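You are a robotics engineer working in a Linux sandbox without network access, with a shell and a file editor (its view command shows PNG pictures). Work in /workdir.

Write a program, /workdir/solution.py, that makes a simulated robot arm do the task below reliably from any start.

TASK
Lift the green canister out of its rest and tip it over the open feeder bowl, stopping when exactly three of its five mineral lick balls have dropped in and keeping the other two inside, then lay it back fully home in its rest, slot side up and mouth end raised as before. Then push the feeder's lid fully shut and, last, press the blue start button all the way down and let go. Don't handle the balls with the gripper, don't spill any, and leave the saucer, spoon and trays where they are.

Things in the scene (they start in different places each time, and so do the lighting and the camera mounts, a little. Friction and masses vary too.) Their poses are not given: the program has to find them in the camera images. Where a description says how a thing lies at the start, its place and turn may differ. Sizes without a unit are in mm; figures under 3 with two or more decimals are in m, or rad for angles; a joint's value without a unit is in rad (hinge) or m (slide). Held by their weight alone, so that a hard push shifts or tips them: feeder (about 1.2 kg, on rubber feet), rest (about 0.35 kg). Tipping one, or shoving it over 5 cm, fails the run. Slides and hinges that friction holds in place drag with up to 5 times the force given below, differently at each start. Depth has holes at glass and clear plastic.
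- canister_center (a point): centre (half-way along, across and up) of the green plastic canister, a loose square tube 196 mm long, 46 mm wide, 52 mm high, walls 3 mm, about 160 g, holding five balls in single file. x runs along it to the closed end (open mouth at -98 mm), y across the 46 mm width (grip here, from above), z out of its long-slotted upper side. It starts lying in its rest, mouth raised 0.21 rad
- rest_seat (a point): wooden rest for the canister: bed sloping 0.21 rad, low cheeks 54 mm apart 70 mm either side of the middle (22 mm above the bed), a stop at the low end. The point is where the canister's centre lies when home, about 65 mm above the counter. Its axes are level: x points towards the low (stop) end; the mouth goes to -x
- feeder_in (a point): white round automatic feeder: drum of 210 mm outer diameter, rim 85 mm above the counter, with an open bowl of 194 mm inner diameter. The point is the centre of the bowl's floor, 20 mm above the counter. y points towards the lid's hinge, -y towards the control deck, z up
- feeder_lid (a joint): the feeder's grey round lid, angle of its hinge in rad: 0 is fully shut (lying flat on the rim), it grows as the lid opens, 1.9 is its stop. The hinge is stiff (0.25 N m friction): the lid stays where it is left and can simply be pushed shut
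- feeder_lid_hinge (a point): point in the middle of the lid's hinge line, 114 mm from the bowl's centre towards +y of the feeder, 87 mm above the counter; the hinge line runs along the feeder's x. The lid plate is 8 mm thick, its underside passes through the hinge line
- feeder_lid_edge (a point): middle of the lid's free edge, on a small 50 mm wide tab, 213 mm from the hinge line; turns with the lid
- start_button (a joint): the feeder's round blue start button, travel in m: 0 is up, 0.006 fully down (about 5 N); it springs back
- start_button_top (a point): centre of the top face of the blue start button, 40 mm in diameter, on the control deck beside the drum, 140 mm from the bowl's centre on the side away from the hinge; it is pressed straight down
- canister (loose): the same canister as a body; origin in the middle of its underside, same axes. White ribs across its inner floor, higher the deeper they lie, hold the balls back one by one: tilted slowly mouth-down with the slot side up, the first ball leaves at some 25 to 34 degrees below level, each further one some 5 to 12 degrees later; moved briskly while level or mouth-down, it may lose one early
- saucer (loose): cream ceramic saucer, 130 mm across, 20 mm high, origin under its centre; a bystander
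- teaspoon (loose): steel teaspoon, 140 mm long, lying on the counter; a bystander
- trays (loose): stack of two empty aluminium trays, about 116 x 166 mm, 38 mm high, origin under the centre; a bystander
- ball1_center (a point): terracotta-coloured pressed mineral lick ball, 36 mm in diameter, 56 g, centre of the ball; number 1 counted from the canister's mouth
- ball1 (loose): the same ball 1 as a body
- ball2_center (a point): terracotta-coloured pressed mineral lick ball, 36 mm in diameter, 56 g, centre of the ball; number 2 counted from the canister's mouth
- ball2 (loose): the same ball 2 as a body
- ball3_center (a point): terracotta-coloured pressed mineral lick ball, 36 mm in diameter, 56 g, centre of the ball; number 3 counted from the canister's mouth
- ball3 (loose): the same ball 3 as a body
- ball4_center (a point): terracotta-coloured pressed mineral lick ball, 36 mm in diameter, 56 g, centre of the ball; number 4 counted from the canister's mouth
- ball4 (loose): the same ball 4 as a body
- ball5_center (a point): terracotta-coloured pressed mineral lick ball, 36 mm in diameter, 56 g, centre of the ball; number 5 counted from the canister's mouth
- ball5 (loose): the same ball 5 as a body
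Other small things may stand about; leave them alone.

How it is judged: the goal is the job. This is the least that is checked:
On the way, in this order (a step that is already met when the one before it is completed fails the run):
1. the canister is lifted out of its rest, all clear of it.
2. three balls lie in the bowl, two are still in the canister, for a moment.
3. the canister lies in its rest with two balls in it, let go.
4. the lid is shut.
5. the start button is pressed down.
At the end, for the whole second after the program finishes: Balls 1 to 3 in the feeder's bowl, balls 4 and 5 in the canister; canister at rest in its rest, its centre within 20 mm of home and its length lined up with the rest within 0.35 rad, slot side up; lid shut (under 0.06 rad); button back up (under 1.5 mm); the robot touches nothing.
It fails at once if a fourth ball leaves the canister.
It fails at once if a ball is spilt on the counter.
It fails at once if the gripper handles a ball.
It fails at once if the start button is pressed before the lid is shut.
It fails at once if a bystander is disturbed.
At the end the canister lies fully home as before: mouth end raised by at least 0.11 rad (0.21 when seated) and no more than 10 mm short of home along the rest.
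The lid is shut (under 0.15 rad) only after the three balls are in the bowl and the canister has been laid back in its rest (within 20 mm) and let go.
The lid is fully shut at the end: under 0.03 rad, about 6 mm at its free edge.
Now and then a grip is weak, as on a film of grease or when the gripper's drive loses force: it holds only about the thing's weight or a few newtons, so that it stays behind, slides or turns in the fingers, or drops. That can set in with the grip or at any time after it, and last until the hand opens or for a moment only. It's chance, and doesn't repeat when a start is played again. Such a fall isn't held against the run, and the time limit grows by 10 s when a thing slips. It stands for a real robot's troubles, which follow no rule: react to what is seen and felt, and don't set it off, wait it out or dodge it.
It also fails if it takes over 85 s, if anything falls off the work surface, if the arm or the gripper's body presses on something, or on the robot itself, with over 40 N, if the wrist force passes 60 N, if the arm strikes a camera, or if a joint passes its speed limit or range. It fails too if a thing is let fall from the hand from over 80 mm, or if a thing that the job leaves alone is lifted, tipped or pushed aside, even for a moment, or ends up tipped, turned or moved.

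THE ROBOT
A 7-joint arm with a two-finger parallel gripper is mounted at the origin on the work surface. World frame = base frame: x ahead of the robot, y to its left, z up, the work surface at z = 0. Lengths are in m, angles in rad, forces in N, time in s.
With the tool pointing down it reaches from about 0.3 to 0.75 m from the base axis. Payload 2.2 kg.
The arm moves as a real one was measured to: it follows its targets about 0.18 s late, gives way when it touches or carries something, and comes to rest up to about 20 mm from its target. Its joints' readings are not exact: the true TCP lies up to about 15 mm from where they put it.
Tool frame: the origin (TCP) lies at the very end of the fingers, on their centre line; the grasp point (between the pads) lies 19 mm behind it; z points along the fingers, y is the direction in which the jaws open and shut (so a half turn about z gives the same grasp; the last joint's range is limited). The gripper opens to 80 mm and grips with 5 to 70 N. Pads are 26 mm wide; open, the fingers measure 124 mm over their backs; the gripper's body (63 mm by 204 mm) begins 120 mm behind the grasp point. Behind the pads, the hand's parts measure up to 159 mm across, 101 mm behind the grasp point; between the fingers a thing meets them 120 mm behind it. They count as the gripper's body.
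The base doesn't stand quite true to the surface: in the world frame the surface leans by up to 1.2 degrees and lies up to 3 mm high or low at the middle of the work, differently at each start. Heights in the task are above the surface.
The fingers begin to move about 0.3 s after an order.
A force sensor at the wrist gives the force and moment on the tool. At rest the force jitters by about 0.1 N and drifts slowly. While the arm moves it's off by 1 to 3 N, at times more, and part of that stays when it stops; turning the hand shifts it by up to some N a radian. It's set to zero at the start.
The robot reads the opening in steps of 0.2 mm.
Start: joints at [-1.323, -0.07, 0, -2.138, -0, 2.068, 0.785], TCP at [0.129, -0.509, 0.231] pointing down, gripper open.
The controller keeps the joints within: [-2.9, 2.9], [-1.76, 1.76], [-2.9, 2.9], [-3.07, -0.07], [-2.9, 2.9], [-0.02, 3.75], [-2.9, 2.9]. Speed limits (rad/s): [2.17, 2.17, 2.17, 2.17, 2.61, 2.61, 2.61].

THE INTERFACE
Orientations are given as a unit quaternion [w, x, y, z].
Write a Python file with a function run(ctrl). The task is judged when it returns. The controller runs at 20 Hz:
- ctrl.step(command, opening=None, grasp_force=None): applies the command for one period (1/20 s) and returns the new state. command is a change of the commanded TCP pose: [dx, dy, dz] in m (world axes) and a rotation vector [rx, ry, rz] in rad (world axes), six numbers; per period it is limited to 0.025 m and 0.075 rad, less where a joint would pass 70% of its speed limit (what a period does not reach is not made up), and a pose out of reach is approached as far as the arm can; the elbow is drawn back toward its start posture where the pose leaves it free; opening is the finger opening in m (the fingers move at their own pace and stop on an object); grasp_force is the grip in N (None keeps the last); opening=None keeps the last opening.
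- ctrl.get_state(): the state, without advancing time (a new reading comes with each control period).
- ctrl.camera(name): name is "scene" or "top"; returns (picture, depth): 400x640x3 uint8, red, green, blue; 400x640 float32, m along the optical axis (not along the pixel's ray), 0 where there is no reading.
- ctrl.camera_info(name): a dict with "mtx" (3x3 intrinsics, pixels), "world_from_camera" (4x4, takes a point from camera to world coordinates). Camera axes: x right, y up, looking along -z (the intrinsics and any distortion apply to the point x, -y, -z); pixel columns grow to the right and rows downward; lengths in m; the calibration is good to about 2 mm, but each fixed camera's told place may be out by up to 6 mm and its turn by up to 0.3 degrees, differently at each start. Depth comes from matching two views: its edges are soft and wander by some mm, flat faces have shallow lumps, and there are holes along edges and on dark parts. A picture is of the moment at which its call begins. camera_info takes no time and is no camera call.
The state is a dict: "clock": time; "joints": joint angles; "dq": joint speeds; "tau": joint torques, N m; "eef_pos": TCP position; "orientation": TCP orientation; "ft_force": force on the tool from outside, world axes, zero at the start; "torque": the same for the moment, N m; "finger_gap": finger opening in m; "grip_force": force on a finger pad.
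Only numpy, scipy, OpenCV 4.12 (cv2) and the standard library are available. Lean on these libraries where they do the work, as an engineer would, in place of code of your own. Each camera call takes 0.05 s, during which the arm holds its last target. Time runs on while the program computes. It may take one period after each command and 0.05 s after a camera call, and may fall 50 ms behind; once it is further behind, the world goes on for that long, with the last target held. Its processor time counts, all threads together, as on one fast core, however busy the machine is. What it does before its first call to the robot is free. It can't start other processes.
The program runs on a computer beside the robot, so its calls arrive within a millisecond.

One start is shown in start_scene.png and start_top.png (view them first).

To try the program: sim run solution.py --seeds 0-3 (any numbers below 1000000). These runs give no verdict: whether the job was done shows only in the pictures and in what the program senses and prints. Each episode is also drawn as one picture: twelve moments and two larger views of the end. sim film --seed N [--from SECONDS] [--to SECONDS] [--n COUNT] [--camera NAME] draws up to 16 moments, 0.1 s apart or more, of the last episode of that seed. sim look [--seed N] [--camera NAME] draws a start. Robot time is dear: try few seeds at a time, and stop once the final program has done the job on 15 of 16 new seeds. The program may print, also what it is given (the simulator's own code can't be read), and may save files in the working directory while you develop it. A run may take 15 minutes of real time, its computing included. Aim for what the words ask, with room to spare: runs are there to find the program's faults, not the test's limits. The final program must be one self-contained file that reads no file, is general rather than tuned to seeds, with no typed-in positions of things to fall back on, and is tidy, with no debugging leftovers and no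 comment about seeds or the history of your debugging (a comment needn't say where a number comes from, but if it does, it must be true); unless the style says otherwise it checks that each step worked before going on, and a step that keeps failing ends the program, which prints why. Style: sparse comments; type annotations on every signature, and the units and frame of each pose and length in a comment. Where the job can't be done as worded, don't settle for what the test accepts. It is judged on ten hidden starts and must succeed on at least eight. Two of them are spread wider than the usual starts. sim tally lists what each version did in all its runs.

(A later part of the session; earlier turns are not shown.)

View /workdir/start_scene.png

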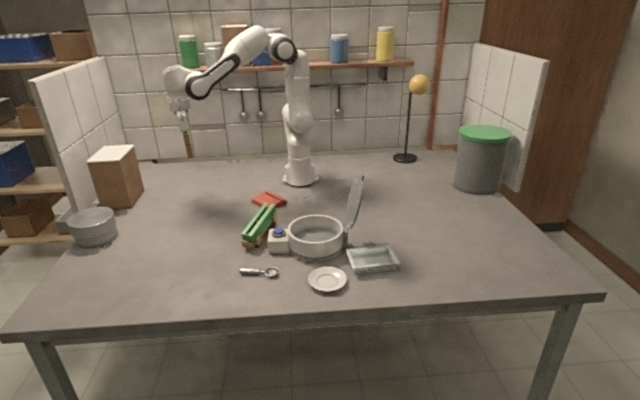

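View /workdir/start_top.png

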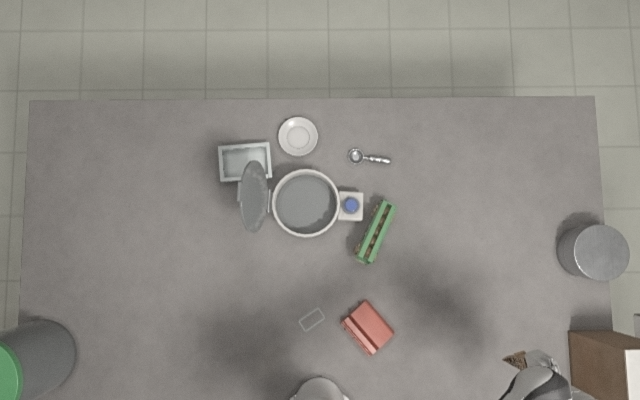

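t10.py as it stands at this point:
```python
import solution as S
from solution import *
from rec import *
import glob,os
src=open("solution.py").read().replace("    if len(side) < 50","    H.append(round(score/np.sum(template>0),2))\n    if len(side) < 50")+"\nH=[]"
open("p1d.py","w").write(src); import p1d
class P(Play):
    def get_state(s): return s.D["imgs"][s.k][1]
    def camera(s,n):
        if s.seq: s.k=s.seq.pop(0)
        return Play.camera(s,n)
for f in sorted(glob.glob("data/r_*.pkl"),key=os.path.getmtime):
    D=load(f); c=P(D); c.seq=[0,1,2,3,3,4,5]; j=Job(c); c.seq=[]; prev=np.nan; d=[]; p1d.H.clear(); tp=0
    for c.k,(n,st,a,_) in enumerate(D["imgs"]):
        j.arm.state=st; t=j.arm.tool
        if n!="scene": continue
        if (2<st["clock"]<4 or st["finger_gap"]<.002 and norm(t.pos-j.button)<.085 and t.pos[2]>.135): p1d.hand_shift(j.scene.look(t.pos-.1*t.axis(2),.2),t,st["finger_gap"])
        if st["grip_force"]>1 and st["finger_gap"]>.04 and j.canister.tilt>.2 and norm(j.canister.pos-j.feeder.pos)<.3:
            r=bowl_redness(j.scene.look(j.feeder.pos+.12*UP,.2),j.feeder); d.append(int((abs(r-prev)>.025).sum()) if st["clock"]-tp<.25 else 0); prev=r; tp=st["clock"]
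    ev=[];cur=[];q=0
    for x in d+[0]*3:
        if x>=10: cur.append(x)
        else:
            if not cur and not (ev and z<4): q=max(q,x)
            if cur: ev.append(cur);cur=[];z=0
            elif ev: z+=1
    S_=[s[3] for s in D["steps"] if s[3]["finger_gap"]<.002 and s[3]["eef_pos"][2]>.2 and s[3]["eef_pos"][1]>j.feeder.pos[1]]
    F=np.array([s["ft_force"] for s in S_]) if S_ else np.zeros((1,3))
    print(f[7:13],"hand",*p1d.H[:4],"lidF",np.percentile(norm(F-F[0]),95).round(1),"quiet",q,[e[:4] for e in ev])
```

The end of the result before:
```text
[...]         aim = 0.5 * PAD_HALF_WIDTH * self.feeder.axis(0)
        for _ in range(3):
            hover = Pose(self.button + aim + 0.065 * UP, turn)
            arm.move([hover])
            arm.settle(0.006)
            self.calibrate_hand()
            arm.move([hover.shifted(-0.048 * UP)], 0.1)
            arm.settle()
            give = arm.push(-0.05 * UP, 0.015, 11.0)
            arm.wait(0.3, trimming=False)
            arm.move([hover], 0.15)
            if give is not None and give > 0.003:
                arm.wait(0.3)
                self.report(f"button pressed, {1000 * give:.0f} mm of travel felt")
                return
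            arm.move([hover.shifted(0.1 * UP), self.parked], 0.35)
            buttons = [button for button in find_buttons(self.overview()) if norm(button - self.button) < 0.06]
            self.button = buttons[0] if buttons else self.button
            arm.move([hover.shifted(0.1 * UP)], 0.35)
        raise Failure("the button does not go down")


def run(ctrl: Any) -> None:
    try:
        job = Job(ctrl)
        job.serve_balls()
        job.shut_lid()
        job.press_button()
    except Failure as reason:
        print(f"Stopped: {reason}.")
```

```bash
cd /workdir; sed -i 's/abs(r-prev)>.025/abs(r-prev)>.02/' t10.py; OMP_NUM_THREADS=1 python3 t10.py | sed 's/hand.*quiet/quiet/'; sed -n '1,/^class Job/p' solution.py
```

```text
489735 quiet 9 [[68], [27, 13], [13], [62, 53, 16], [107]]
468949 quiet 6 [[28, 36, 88, 98], [26, 15, 123, 27], [136]]
494475 quiet 6 [[91, 68, 128, 105], [30, 57, 108, 142], [74]]
478354 quiet 9 [[89, 63, 80, 50], [45, 58, 153, 160], [10], [10], [10], [123]]
527356 quiet 0 [[59, 59, 89, 64], [116, 95, 90], [115]]
468011 quiet 5 [[128, 106, 67, 28], [78, 81, 35, 29], [91]]
500619 quiet 2 [[57, 68, 64, 79], [69, 30, 105, 65], [21]]
513223 quiet 1 [[110, 71, 75, 40], [60, 159, 159, 132], [106]]
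473439 quiet 2 [[145, 125, 69, 73], [125, 163, 205, 167], [157]]
522060 quiet 4 [[91, 52, 72, 32], [98, 164, 58, 16], [35]]
490300 quiet 3 [[96, 90, 89, 82], [20, 31, 108], [40]]
474265 quiet 2 [[127, 116, 88, 47], [50, 107, 85, 90], [30]]
503750 quiet 2 [[70, 46, 41, 15], [73, 69, 61, 97], [82]]
528343 quiet 0 [[101, 70, 28], [73, 67, 56, 65]]
486876 quiet 8 [[99, 47, 37], [89, 56, 48, 16], [97]]
469573 quiet 0 [[16, 68], [22, 10], [50, 69, 67, 25], [59]]
489803 quiet 7 [[123, 70, 16]]
487788 quiet 9 [[107, 103], [18], [54, 59, 67], [46]]
527846 quiet 7 [[105, 90, 37, 58], [56], [47, 47, 17, 60], [98]]
487184 quiet 8 [[77, 30, 14], [27, 25, 39, 16], [19], [24]]
"""Pour three of the canister's five balls into the feeder, put it back, shut the lid, press start.

Lengths are in m, angles in rad, forces in N and times in s. Poses are in the counter frame
unless a comment says otherwise: the robot's base frame, levelled so that the counter is z = 0.
"""
from __future__ import annotations

from collections import deque
from collections.abc import Callable
from dataclasses import dataclass
from itertools import product
from typing import Any

import cv2
import numpy as np
from scipy.interpolate import PchipInterpolator
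from scipy.optimize import least_squares
from scipy.spatial.distance import cdist
from scipy.spatial.transform import Rotation

Array = np.ndarray

PERIOD = 0.05  # s
UP = np.array([0.0, 0.0, 1.0])
WORK_MIN, WORK_MAX = np.array([0.2, -0.6]), np.array([0.85, 0.6])  # m, the searched part of the counter

CAN_HALF = np.array([0.098, 0.023, 0.026])  # m, canister frame (origin at its centre)
CAN_CORNERS = np.array(list(product((-1, 1), repeat=3))) * CAN_HALF  # m, canister frame
CAN_LIP = CAN_HALF * [-1, 0, -1]  # m, canister frame: lower edge of the mouth
CAN_HEEL = CAN_HALF * [1, 0, -1]  # m, canister frame: lower edge of the closed end
GRASP_POINT = np.array([-0.002, 0.0, 0.0])  # m, canister frame: mouthwards, so a slip turns the mouth up
SEAT_HEIGHT, SEAT_TILT = 0.065, -0.21  # m, rad: the canister at home
CHEEK_HEIGHT = 0.022  # m above the rest's bed
BALL_RADIUS = 0.018  # m
BALLS_WANTED = 3

RIM_RADIUS = 0.101  # m, to the middle of the bowl's wall
RIM_HEIGHT, FLOOR_HEIGHT = 0.085, 0.020  # m above the counter
HINGE = np.array([0.0, 0.114, 0.087])  # m, feeder frame (origin on the counter under the bowl's centre)
LID_LENGTH = 0.213  # m from the hinge
BUTTON_DISTANCE = 0.140  # m from the bowl's centre

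SHOULDER = np.array([0.0, 0.0, 0.333])  # m
WRIST_BEHIND, WRIST_ASIDE = 0.312, 0.088  # m, from the TCP along and across the tool's z
REACH = 0.68  # m from shoulder to wrist, with the elbow still bent
HAND_SIDE, PAD_HALF_WIDTH = 0.026, 0.013  # m, tool x: the body's flat side, the pads' edge
PADS = np.array([0.0, 0.0, -0.016])  # m, tool frame: the point put on GRASP_POINT
OPEN = 0.08  # m
GRIP_FORCE, COLLISION_FORCE = 60.0, 25.0  # N
MAX_ACCELERATION = 0.8  # m/s^2

STOP_GAP = 0.007  # m, left before the rest's stop when setting down
CARRY_HEIGHT = 0.115  # m, of the carried canister's lowest corner
POUR_START, POUR_END = 0.36, 1.12  # rad, mouth below level
FIRST_BALL, BALL_SPACING = 0.44, 0.2  # rad: the first ball's least tilt, a long wait for the next
# How far (m, rad) the held canister may be from where it is expected; see fit_canister.
FREE_IN_HAND = np.array([0.02, 0.02, 0.02, 0.006, 0.2, 0.008])
FIRM_IN_HAND = np.array([0.02, 0.02, 0.02, 0.004, 0.004, 0.006])


class Failure(Exception):
    """A step could not be completed."""


class Slipped(Exception):
    """The canister is still between the fingers, but not held firmly."""


class Lost(Exception):
    """This grip is of no further use: the canister has to be let go and found again."""


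@dataclass(frozen=True)
class Pose:
    """Rigid transform: position in m and rotation, of a child frame in its parent frame."""

    pos: Array
    rot: Rotation

    def __mul__(self, other: Pose) -> Pose:
        return Pose(self.apply(other.pos), self.rot * other.rot)

    def inv(self) -> Pose:
        return Pose(-self.rot.inv().apply(self.pos), self.rot.inv())

    def apply(self, points: Array) -> Array:
        return points @ self.rot.as_matrix().T + self.pos

    def local(self, points: Array) -> Array:
        return (points - self.pos) @ self.rot.as_matrix()

    def axis(self, index: int) -> Array:
        return self.rot.as_matrix()[:, index]

    def shifted(self, shift: Array) -> Pose:
        return Pose(self.pos + shift, self.rot)

    def error_to(self, other: Pose) -> Array:
        """Translation (m) and rotation vector (rad) that lead to other, in the parent's axes."""
        return np.r_[other.pos - self.pos, (other.rot * self.rot.inv()).as_rotvec()]

    def moved(self, change: Array) -> Pose:
        """Inverse of error_to."""
        return Pose(self.pos + change[:3], Rotation.from_rotvec(change[3:]) * self.rot)

    @property
    def heading(self) -> float:
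        """Turn about the vertical, rad, taken from the y axis so that it holds at any tilt."""
        return float(np.arctan2(-self.axis(1)[0], self.axis(1)[1]))

    @property
    def tilt(self) -> float:
        """Rise of the x axis above level, rad: for the canister, how far its mouth is down."""
        return float(np.arctan2(self.axis(0)[2], self.axis(2)[2]))


def attitude(heading: float, tilt: float = 0.0) -> Rotation:
    return Rotation.from_euler("ZY", [heading, -tilt])


def norm(vectors: Array) -> Array:
    return np.linalg.norm(vectors, axis=-1)


def blobs(mask: Array, least: int) -> list[Array]:
    """Masks of the connected parts with at least that many pixels, largest first."""
    _, labels, stats, _ = cv2.connectedComponentsWithStats(mask.astype(np.uint8))
    areas = stats[1:, cv2.CC_STAT_AREA]
    return [labels == i + 1 for i in np.argsort(-areas) if areas[i] >= least]


def grown(mask: Array, pixels: int) -> Array:
    """The mask dilated, or eroded if pixels is negative."""
    operation = cv2.dilate if pixels > 0 else cv2.erode
    return operation(mask.astype(np.uint8), np.ones((2 * abs(pixels) + 1,) * 2, np.uint8)) > 0


@dataclass
class View:
    """A cut-out of one picture."""

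    camera: Camera
    corner: Array  # pixel (column, row) of the cut-out's first element
    colour: Array  # red, green, blue as shares of their sum, the counter being neutral
    depth: Array  # m along the optical axis, NaN without a reading
    points: Array  # m, counter frame, NaN without a reading

    def greenness(self) -> Array:
        red, green, blue = np.moveaxis(self.colour, -1, 0)
        return np.where(green > blue, green - np.maximum(red, (red + blue) / 2), 0.0) - self.camera.green_cast

    def green(self) -> Array:
        """Green pixels, cut at a share of the nearby peak so that blur does not widen them."""
        greenness = self.greenness()
        return (greenness > 0.018) & (greenness > 0.35 * cv2.dilate(greenness, np.ones((5, 5))))

    def blue(self) -> Array:
        red, green, blue = np.moveaxis(self.colour, -1, 0)
        return blue - np.maximum(red, green) > 0.07

    def pixels(self, mask: Array) -> Array:
        return np.argwhere(mask)[:, ::-1] + self.corner


class Camera:
    """A fixed camera whose told pose is corrected so that it sees the counter at z = 0."""

    def __init__(self, ctrl: Any, name: str) -> None:
        self.ctrl, self.name = ctrl, name
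        info = ctrl.camera_info(name)
        matrix, told = np.asarray(info["mtx"]), np.asarray(info["world_from_camera"])
        self.focal, self.centre = np.diag(matrix)[:2], matrix[:2, 2]  # pixels
        self.pose = Pose(told[:3, 3], Rotation.from_matrix(told[:3, :3] * [1, -1, -1]))  # z looks ahead
        picture, depth = ctrl.camera(name)
        self.size = np.array(depth.shape[::-1])
        grid = np.stack(np.meshgrid(*map(np.arange, self.size)), axis=-1)
        self.rays = np.dstack([(grid - self.centre) / self.focal, np.ones(depth.shape)])

        picture, depth = picture[::3, ::3], depth[::3, ::3]
        points = self.pose.apply(self.rays[::3, ::3] * depth[..., None])
        inside = (depth > 0) & np.all((points[..., :2] > WORK_MIN) & (points[..., :2] < WORK_MAX), axis=-1)
        middle = (WORK_MIN + WORK_MAX) / 2
        points, picture = points[inside], picture[inside]
        design = np.c_[points[:, :2] - middle, np.ones(len(points))]
        plane = np.array([0.0, 0.0, np.median(points[:, 2])])
        for band in (0.02, 0.01, 0.007, 0.007):
            flat = np.abs(points[:, 2] - design @ plane) < band
            plane = np.linalg.lstsq(design[flat], points[flat, 2], rcond=None)[0]
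        level = Rotation.from_rotvec([-plane[1], plane[0], 0.0])
        self.levelling = Pose(np.r_[middle, 0.0] - level.apply(np.r_[middle, plane[2]]), level)
        self.pose = self.levelling * self.pose
        white = np.median(picture[flat], axis=0)
        self.gain = white.mean() / white
        self.green_cast = 0.0  # how green white things look beside a tinted counter

    def project(self, points: Array) -> Array:
        local = self.pose.local(points)
        return local[..., :2] / local[..., 2:] * self.focal + self.centre

    def onto_level(self, pixels: Array, height: float) -> Array:
        """Where the pixels' rays meet the level plane at that height; m, counter frame."""
        rays = self.pose.rot.apply(np.c_[(pixels - self.centre) / self.focal, np.ones(len(pixels))])
        return self.pose.pos + rays * (height - self.pose.pos[2]) / rays[:, 2:]

    def note_white(self, view: View, feeder: Pose) -> None:
        """Take the feeder's drum as the measure of what is not green."""
        local = feeder.local(view.points)
        drum = (norm(local[..., :2]) < RIM_RADIUS) & (local[..., 2] > 0.012) & (local[..., 2] < RIM_HEIGHT)
        self.green_cast = max(float(np.percentile(view.greenness()[drum], 75)), 0.0)

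    def look(self, centre: Array, radius: float) -> View:
        """Take a picture and cut out what shows the sphere (m, counter frame)."""
        picture, depth = self.ctrl.camera(self.name)
        half = radius * self.focal / self.pose.local(centre)[2]
        first, last = (np.clip(self.project(centre) + side * half, 0, self.size).astype(int) for side in (-1, 1))
        window = np.s_[first[1]:last[1], first[0]:last[0]]
        colour = picture[window] * self.gain + 8.0  # the offset keeps dark noise colourless
        depth = np.where(depth[window] > 0, depth[window], np.nan)
        points = self.pose.apply(self.rays[window] * depth[..., None])
        return View(self, first, colour / colour.sum(-1, keepdims=True), depth, points)


def box_distance(points: Array, half: Array) -> Array:
    """Signed distance (m) from a box centred on the origin of the points' frame."""
    excess = np.abs(points) - half
    return norm(np.maximum(excess, 0)) + np.minimum(excess.max(-1), 0)


def outline_distance(pixels: Array, corners: Array) -> Array:
    """Signed distance in pixels from the convex hull of the corners, positive outside."""
    hull = corners[cv2.convexHull(corners.astype(np.float32), returnPoints=False)[:, 0]]
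    edges = np.roll(hull, -1, axis=0) - hull
    normals = edges[:, ::-1] * [1, -1] / norm(edges)[:, None]
    return (pixels @ normals.T - np.sum(hull * normals, axis=1)).max(axis=1)


def canister_mask(view: View, guess: Pose) -> Array:
    """Green patches that lie near the guessed canister."""
    near = box_distance(guess.local(view.points), CAN_HALF) < 0.07
    mask = np.zeros(near.shape, bool)
    for part in blobs(view.green(), 8):
        if near[part].mean() > 0.25:
            mask |= part
    return mask


def fit_canister(views: list[View], guess: Pose, freedom: Array) -> tuple[Pose, float]:
    """Fit the canister's box to its outlines and depth points.

    freedom is how far the guess may be off along and about its heading, its left and up (m, rad).
    Returns the pose and the share of the depth points that lie on it.
    """
    points, eyes, outlines = np.empty((0, 3)), np.empty((0, 3)), []
    for view in views:
        mask = canister_mask(view, guess)
        if mask.sum() >= 30:
            inner = view.points[grown(mask, -1) & np.isfinite(view.depth)]
            inner = inner[::len(inner) // 200 + 1]
            points, eyes = np.r_[points, inner], np.r_[eyes, np.tile(view.camera.pose.pos, (len(inner), 1))]
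            edge = view.pixels(mask & ~grown(mask, -1)).astype(float)
            outlines.append((view.camera, edge[outline_distance(edge, edge) > -1.5]))
    if len(points) < 15:
        return guess, 0.0
    axes = np.kron(np.eye(2), attitude(guess.heading).as_matrix()) * freedom

    def outer_points(pose: Pose) -> Array:
        """The points that are not seen through the slot."""
        eye, rays = pose.local(eyes), pose.local(points) - pose.local(eyes)
        x, y, _ = (eye + rays * (CAN_HALF[2] - eye[:, 2:]) / rays[:, 2:]).T
        return points[(np.abs(y) > 0.012) | (x > 0.09) | (eye[:, 2] < 0.1)]

    def residuals(change: Array, scale: float, surface: Array) -> Array:
        pose = guess.moved(axes @ change)
        off = box_distance(pose.local(surface), CAN_HALF) / 0.005
        parts = [change, off / np.hypot(1, off / scale) ** 0.5]
        for camera, edge in outlines:
            off = outline_distance(edge, camera.project(pose.apply(CAN_CORNERS))) + 0.5
            # An edge inside the outline may belong to something that hides the canister.
            parts.append(off / np.hypot(1, off / scale) ** np.where(off > 0, 0.5, 1.0))
        return np.concatenate(parts)

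    change, pose = np.zeros(6), guess
    for scale in (4.0, 1.0):
        change = least_squares(residuals, change, args=(scale, outer_points(pose)), ftol=1e-3, max_nfev=15).x
        pose = guess.moved(axes @ change)
    on_box = np.abs(box_distance(pose.local(outer_points(pose)), CAN_HALF)) < 0.008
    return pose, float(on_box.sum() / max(len(on_box), 15))


def in_work_area(view: View, low: float, high: float) -> Array:
    return np.all((view.points > np.r_[WORK_MIN, low]) & (view.points < np.r_[WORK_MAX, high]), axis=-1)


def find_canister(top: View, heading: float | None = None) -> Pose | None:
    """Pose of the canister, taken to be unrolled. Its mouth is the higher end, unless a rough heading (rad) is given."""
    for part in blobs(top.green() & in_work_area(top, 0.02, 0.2), 150):
        points = top.points[part]
        (x, y), size, degrees = cv2.minAreaRect(points[:, :2].astype(np.float32))
        if not 0.13 < max(size) < 0.23 or min(size) > 0.1:
< truncated lines 320-351 >
...n sorted(fits, key=lambda fit: -fit[1]):
        if share > 0.6 and abs(pose.axis(1)[2]) < 0.85 and shows_slot(top, pose):
            return pose
    return None


def seat_at(place: Array, heading: float) -> Pose:
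    """The canister's pose at home in a rest standing at that place (m) and heading (rad)."""
    return Pose(np.r_[place[:2], SEAT_HEIGHT], attitude(heading, SEAT_TILT))


def find_seat(top: View, guess: Pose) -> Pose | None:
    """The canister's home, from a view of the empty rest near the guess; None if it is partly hidden."""
    frame = Pose(guess.pos * [1, 1, 0], attitude(guess.heading))
    local = frame.local(top.points)
    for part in blobs(np.all((local > [-0.17, -0.09, 0.017]) & (local < [0.17, 0.09, 0.09]), axis=-1), 700):
        points = local[part][:, :2]
        mean = points.mean(axis=0)
        axis = np.linalg.svd(points - mean, full_matrices=False)[2][0]
        axis *= np.sign(axis[0])
        first, last = np.percentile((points - mean) @ axis, [1, 99])
        width = np.ptp(np.percentile((points - mean) @ [-axis[1], axis[0]], [1, 99]))
        hidden = (grown(part, 3) & (local[..., 2] > 0.12)).any()
        if 0.195 < last - first < 0.22 and width < 0.09 and not hidden:
            middle = frame.apply(np.r_[mean + axis * (first + last) / 2, 0.0])
            return seat_at(middle, guess.heading + np.arctan2(axis[1], axis[0]))
    return None


def find_buttons(top: View) -> list[Array]:
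    """Centres (m) of the blue patches that could be the start button's top."""
    parts = blobs(top.blue() & in_work_area(top, 0.06, 0.11), 60)
    return [top.camera.onto_level(top.pixels(part), np.percentile(top.points[part, 2], 60)).mean(axis=0)
            for part in parts]


def find_feeder(top: View) -> tuple[Pose, Array]:
    """The open feeder's pose and the centre of its button's top (m)."""
    band = top.points[in_work_area(top, RIM_HEIGHT - 0.015, RIM_HEIGHT + 0.01)][:, :2]
    angles = np.linspace(0, 2 * np.pi, 120, endpoint=False)
    for button in find_buttons(top):
        near = band[norm(band - button[:2]) < BUTTON_DISTANCE + RIM_RADIUS + 0.02]
        centres = button[:2] + BUTTON_DISTANCE * np.c_[np.cos(angles), np.sin(angles)]
        votes = (np.abs(cdist(centres, near) - RIM_RADIUS) < 0.007).sum(axis=1)
        if votes.max() > 150:
            centre = least_squares(lambda c: norm(near - c) - RIM_RADIUS, centres[votes.argmax()],
                                   loss="arctan", f_scale=0.005).x
            x, y = centre - button[:2]
            return Pose(np.r_[centre, 0.0], attitude(np.arctan2(-x, y))), button
    raise Failure("the feeder is not to be seen")


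def lid_angle(views: list[View], feeder: Pose) -> float:
    """The hinge angle at which most depth points lie on the lid's plate."""
    points = np.concatenate([feeder.local(view.points).reshape(-1, 3) for view in views]) - HINGE
    radius = np.hypot(points[:, 1], points[:, 2])
    on_disc = (np.hypot(points[:, 0], radius - HINGE[1]) < 0.085) & (radius > 0.06)
    angles = np.arctan2(points[on_disc, 2], -points[on_disc, 1]) - 0.004 / radius[on_disc]
    angles = angles[(angles > -0.1) & (angles < 2.05)]
    if len(angles) < 40:
        raise Failure("the lid is not to be seen")
    trials = np.arange(0.0, 2.0, 0.02)
    best = trials[(np.abs(angles - trials[:, None]) < 0.05).sum(axis=1).argmax()]
    return float(np.median(angles[np.abs(angles - best) < 0.08]))


def bowl_redness(view: View, feeder: Pose) -> Array:
    """Red less green at each pixel that looks into the bowl; NaN elsewhere and where something is in the way."""
    pixels = view.pixels(np.ones(view.depth.shape, bool))
    opening = norm((view.camera.onto_level(pixels, RIM_HEIGHT) - feeder.pos)[:, :2]) < RIM_RADIUS - 0.004
    clear = opening.reshape(view.depth.shape) & ~grown(view.points[..., 2] > RIM_HEIGHT + 0.015, 2)
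    return np.where(clear, view.colour[..., 0] - view.colour[..., 1], np.nan)


def count_balls(view: View, feeder: Pose) -> int:
    """The number of balls on the bowl's floor that the terracotta pixels clearly call for."""
    redness = bowl_redness(view, feeder)
    clear = np.isfinite(redness)
    if clear.sum() < 100:
        return 0
    grid = np.array(list(product(np.arange(-0.084, 0.085, 0.006), repeat=2)))
    grid = grid[norm(grid) < 0.086]
    places = feeder.pos + np.c_[grid, np.full(len(grid), FLOOR_HEIGHT + BALL_RADIUS)]
    radius = BALL_RADIUS * view.camera.focal[0] / view.camera.pose.local(places)[:, 2:]  # pixels
    cover = (cdist(view.camera.project(places), view.pixels(clear)) < radius).astype(np.float32)
    redness = redness[clear] - np.percentile(redness[clear], 25)
    threshold = max(0.025, 0.48 * np.sort(redness)[-12])
    evidence = (np.clip(2 * (redness / threshold - 1), -1, 1) / (np.pi * radius.mean() ** 2)).astype(np.float32)
    likely = cover @ evidence > 0.2
    cover, apart = cover[likely], cdist(grid[likely], grid[likely]) > 1.7 * BALL_RADIUS

    # Beam search: add one ball at a time for as long as it explains enough new pixels.
    covered, free, scores = np.zeros((1, len(evidence)), np.float32), np.ones((1, len(cover)), bool), np.zeros(1)
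    for count in range(5):
        totals = np.where(free, scores[:, None] + ((1 - covered) * evidence) @ cover.T, -np.inf)
        if totals.size == 0 or totals.max() < scores[0] + 0.35:
            return count
        rows, added = np.unravel_index(np.argsort(-totals, axis=None)[:150], totals.shape)
        covered, free, scores = np.maximum(covered[rows], cover[added]), free[rows] & apart[added], totals[rows, added]
    return 5


def hand_parts(gap: float) -> list[Array]:
    """Corners of the hand's body and of its two wedge-shaped fingers; m, tool frame."""
    body = np.array(list(product((-HAND_SIDE, HAND_SIDE), (-0.1, 0.1), (-0.135, -0.2))))
    profile = [(0.0, 0.0), (0.003, 0.0), (0.036, -0.08), (0.039, -0.125), (0.0, -0.125)]
    return [body] + [np.array([(x, side * (gap / 2 + y), z) for x in (-PAD_HALF_WIDTH, PAD_HALF_WIDTH) for y, z in profile])
                     for side in (-1, 1)]


def hand_shift(view: View, tool: Pose, gap: float) -> Array | None:
    """How far the hand is seen from the given tool pose (m), or None if it isn't recognised."""
    zoom, search = 4, 32  # subpixels per pixel, subpixels searched each way
    local = tool.local(view.points)
    seen = np.all((local > [-0.07, -0.14, -0.26]) & (local < [0.07, 0.14, 0.025]), axis=-1)
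    seen = np.where(np.isnan(view.depth), 0.4, seen).astype(np.float32)
    seen = cv2.resize(seen, None, fx=zoom, fy=zoom)
    model, weight = np.zeros_like(seen), np.zeros_like(seen)
    surround = np.array(list(product((-0.01, 0.01), (-0.125, 0.125), (-0.18, 0.0))))
    for image, part in [(model, part) for part in hand_parts(gap)] + [(weight, surround)]:
        corners = (view.camera.project(tool.apply(part)) - view.corner + 0.5) * zoom - 0.5
        cv2.fillConvexPoly(image, cv2.convexHull(np.round(corners).astype(np.int32)), 1.0)
    template = ((2 * model - 1) * weight)[search:-search, search:-search]
    _, score, _, place = cv2.minMaxLoc(cv2.matchTemplate(seen, template, cv2.TM_CCORR))
    middle = view.camera.pose.local(tool.apply(np.array([0.0, 0.0, -0.12])))
    shift = view.camera.pose.rot.apply(np.r_[(np.array(place) - search) / zoom / view.camera.focal * middle[2], 0])

    # The flat side of the body gives the distance from the camera.
    local = tool.shifted(shift).local(view.points)
    side = local[np.all((local > [-0.07, -0.08, -0.185]) & (local < [0.07, 0.08, -0.15]), axis=-1), 0]
    if len(side) < 50 or score < 0.55 * np.sum(template > 0):
        return None
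    ray = view.camera.pose.rot.apply(middle)
    slope = ray @ tool.axis(0)
    return shift + ray * (np.median(side) + np.sign(slope) * HAND_SIDE) / slope


def tool_attitude(heading: float, tilt: float) -> Rotation:
    """Pointing down, then tilted so that the fingertips lead towards the heading (both rad)."""
    return attitude(heading, tilt) * Rotation.from_euler("x", np.pi)


def overreach(tool: Pose) -> float:
    """How far (m) the tool pose is beyond the arm's comfortable reach; negative if within it."""
    x, y, z = tool.local(SHOULDER)
    return float(np.hypot(np.hypot(x, y) - WRIST_ASIDE, z + WRIST_BEHIND) - REACH)


def within_reach(tool: Pose) -> Pose:
    """The tool pose, drawn towards the base if need be."""
    outwards = tool.pos * [1, 1, 0]
    return tool.shifted(-1.1 * max(overreach(tool), 0.0) * outwards / norm(outwards))


def raised(canister: Pose) -> Pose:
    """The canister pose, lifted if need be to clear the feeder and the rest."""
    return canister.shifted(UP * max(CARRY_HEIGHT - canister.apply(CAN_CORNERS)[:, 2].min(), 0.0))


def turned_about(pose: Pose, point: Array, angle: float) -> Pose:
    """The pose tilted by the angle (rad) about its own y axis through the point (m, its own frame)."""
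    turn = attitude(0.0, angle)
    return pose * Pose(point - turn.apply(point), turn)


def span(change: Array) -> Array:
    """Size of a pose change in m, a radian counting as 0.4 m."""
    return np.maximum(norm(change[..., :3]), 0.4 * norm(change[..., 3:]))


class Arm:
    """Moves the tool in the counter frame and trims away the arm's tracking error."""

    def __init__(self, ctrl: Any, levelling: Pose) -> None:
        self.ctrl = ctrl
        self.base = levelling  # the base frame, placed so that the tool is where the cameras see it
        self.state = ctrl.get_state()
        self.goal = self.sent = self.tool
        self.goals = deque([self.goal] * 4, maxlen=4)  # the arm follows this many periods late
        self.trim = np.zeros(6)  # m and rad, added to the goal
        self.wrenches = deque([np.zeros(6)] * 3, maxlen=3)  # N and N m, base frame
        self.pad_forces = deque([0.0] * 3, maxlen=3)  # N
        self.opening = OPEN  # m
        self.watch: Callable[[], None] | None = None  # called after every period

    @property
    def tool(self) -> Pose:
        turn = Rotation.from_quat(self.state["orientation"], scalar_first=True)
        return self.base * Pose(np.asarray(self.state["eef_pos"]), turn)

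    @property
    def force(self) -> Array:
        return np.mean(self.wrenches, axis=0)[:3]

    @property
    def moment(self) -> Array:
        return np.mean(self.wrenches, axis=0)[3:]

    @property
    def gap(self) -> float:
        return self.state["finger_gap"]

    @property
    def squeezing(self) -> bool:
        return max(self.pad_forces) > 0.7 * GRIP_FORCE

    def recalibrate(self, shift: Array) -> None:
        """Take the tool to be that much (m) further on than thought, without moving it."""
        self.base, self.goal, self.sent = (pose.shifted(shift) for pose in (self.base, self.goal, self.sent))
        self.goals.extend([self.goal] * 4)

    def step(self, goal: Pose, trimming: bool = True) -> None:
        missed = round((self.ctrl.get_state()["clock"] - self.state["clock"]) / PERIOD)
        error = self.tool.error_to(self.goals[0])
        if span(error) > 0.1:
            raise Failure("the arm does not follow its targets")
        if trimming:
            speed = span(self.goals[0].error_to(self.goal)) / (3 * PERIOD)
            self.trim += 0.12 / (1 + (speed / 0.06) ** 2) * error
        self.goals.extend([self.goal] * missed + [goal])
        self.goal = goal
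        change = self.sent.error_to(goal.moved(self.trim))
        change /= max(1.0, norm(change[:3]) / 0.024, norm(change[3:]) / 0.07)
        self.sent = self.sent.moved(change)
        command = self.base.rot.inv().apply(change.reshape(2, 3)).ravel()
        self.state = self.ctrl.step(command, self.opening, GRIP_FORCE)
        self.wrenches.append(np.r_[self.state["ft_force"], self.state["torque"]])
        self.pad_forces.append(self.state["grip_force"])
        if self.watch:
            self.watch()

    def wait(self, seconds: float, trimming: bool = True) -> None:
        for _ in range(round(seconds / PERIOD)):
            self.step(self.goal, trimming)

    def relax(self) -> None:
        """Stop pressing: make the present pose the goal."""
        self.goals.extend([self.tool] * 4)
        self.step(self.tool, trimming=False)

    def guarded_move(self, waypoints: list[Pose], speed: float, limit: float) -> bool:
        """Follow a smooth curve at a mean speed (m/s); False if a force change of limit (N) stopped it."""
        start, unloaded = self.goal, self.force
        knots = np.array([start.error_to(pose) for pose in [start, *waypoints]])
        lengths = np.r_[0.0, np.cumsum(span(np.diff(knots, axis=0)) + 1e-6)]
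        duration = max(lengths[-1] / speed, np.sqrt(6 * lengths[-1] / MAX_ACCELERATION))
        phase = np.linspace(0.0, 1.0, int(duration / PERIOD) + 2)[1:]
        for change in PchipInterpolator(lengths, knots)(lengths[-1] * phase ** 2 * (3 - 2 * phase)):
            self.step(start.moved(change))
            if norm(self.force - unloaded) > limit:
                self.relax()
                return False
        return True

    def move(self, waypoints: list[Pose], speed: float = 0.25) -> None:
        if not self.guarded_move(waypoints, speed, COLLISION_FORCE):
            raise Failure("the arm ran into something")

    def settle(self, tolerance: float = 0.002) -> None:
        """Wait, for little over a second at most, until the tool is at its goal to within the tolerance (m)."""
        self.wait(0.25)
        for _ in range(20):
            error = self.tool.error_to(self.goal)
            if max(norm(error[:3]), 0.15 * norm(error[3:])) < tolerance:
                break
            self.step(self.goal)

    def push(self, travel: Array, speed: float, limit: float, unloaded: Array | None = None) -> float | None:
        """Advance by the travel (m) at the speed (m/s) until the resistance reaches the limit (N).

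        Returns how far (m) the obstacle gave way after the first touch, or None if the limit wasn't reached.
        """
        start, direction = self.goal, travel / norm(travel)
        unloaded = self.force if unloaded is None else unloaded
        last_free = self.tool.pos
        for share in np.linspace(0.0, 1.0, int(norm(travel) / speed / PERIOD) + 2)[1:]:
            resistance = (unloaded - self.force) @ direction
            if resistance > limit:
                return float((self.tool.pos - last_free) @ direction)
            if resistance < 1.5:
                last_free = self.tool.pos
            self.step(start.shifted(share * travel), trimming=resistance < 1.5)
        return None

    def set_fingers(self, opening: float) -> None:
        """Order an opening (m) and wait until the fingers stand still."""
        self.opening = opening
        self.wait(0.4, trimming=False)
        for _ in range(20):
            before = self.gap
            self.wait(0.1, trimming=False)
            if abs(self.gap - before) < 0.0005:
                break


class Job:
```

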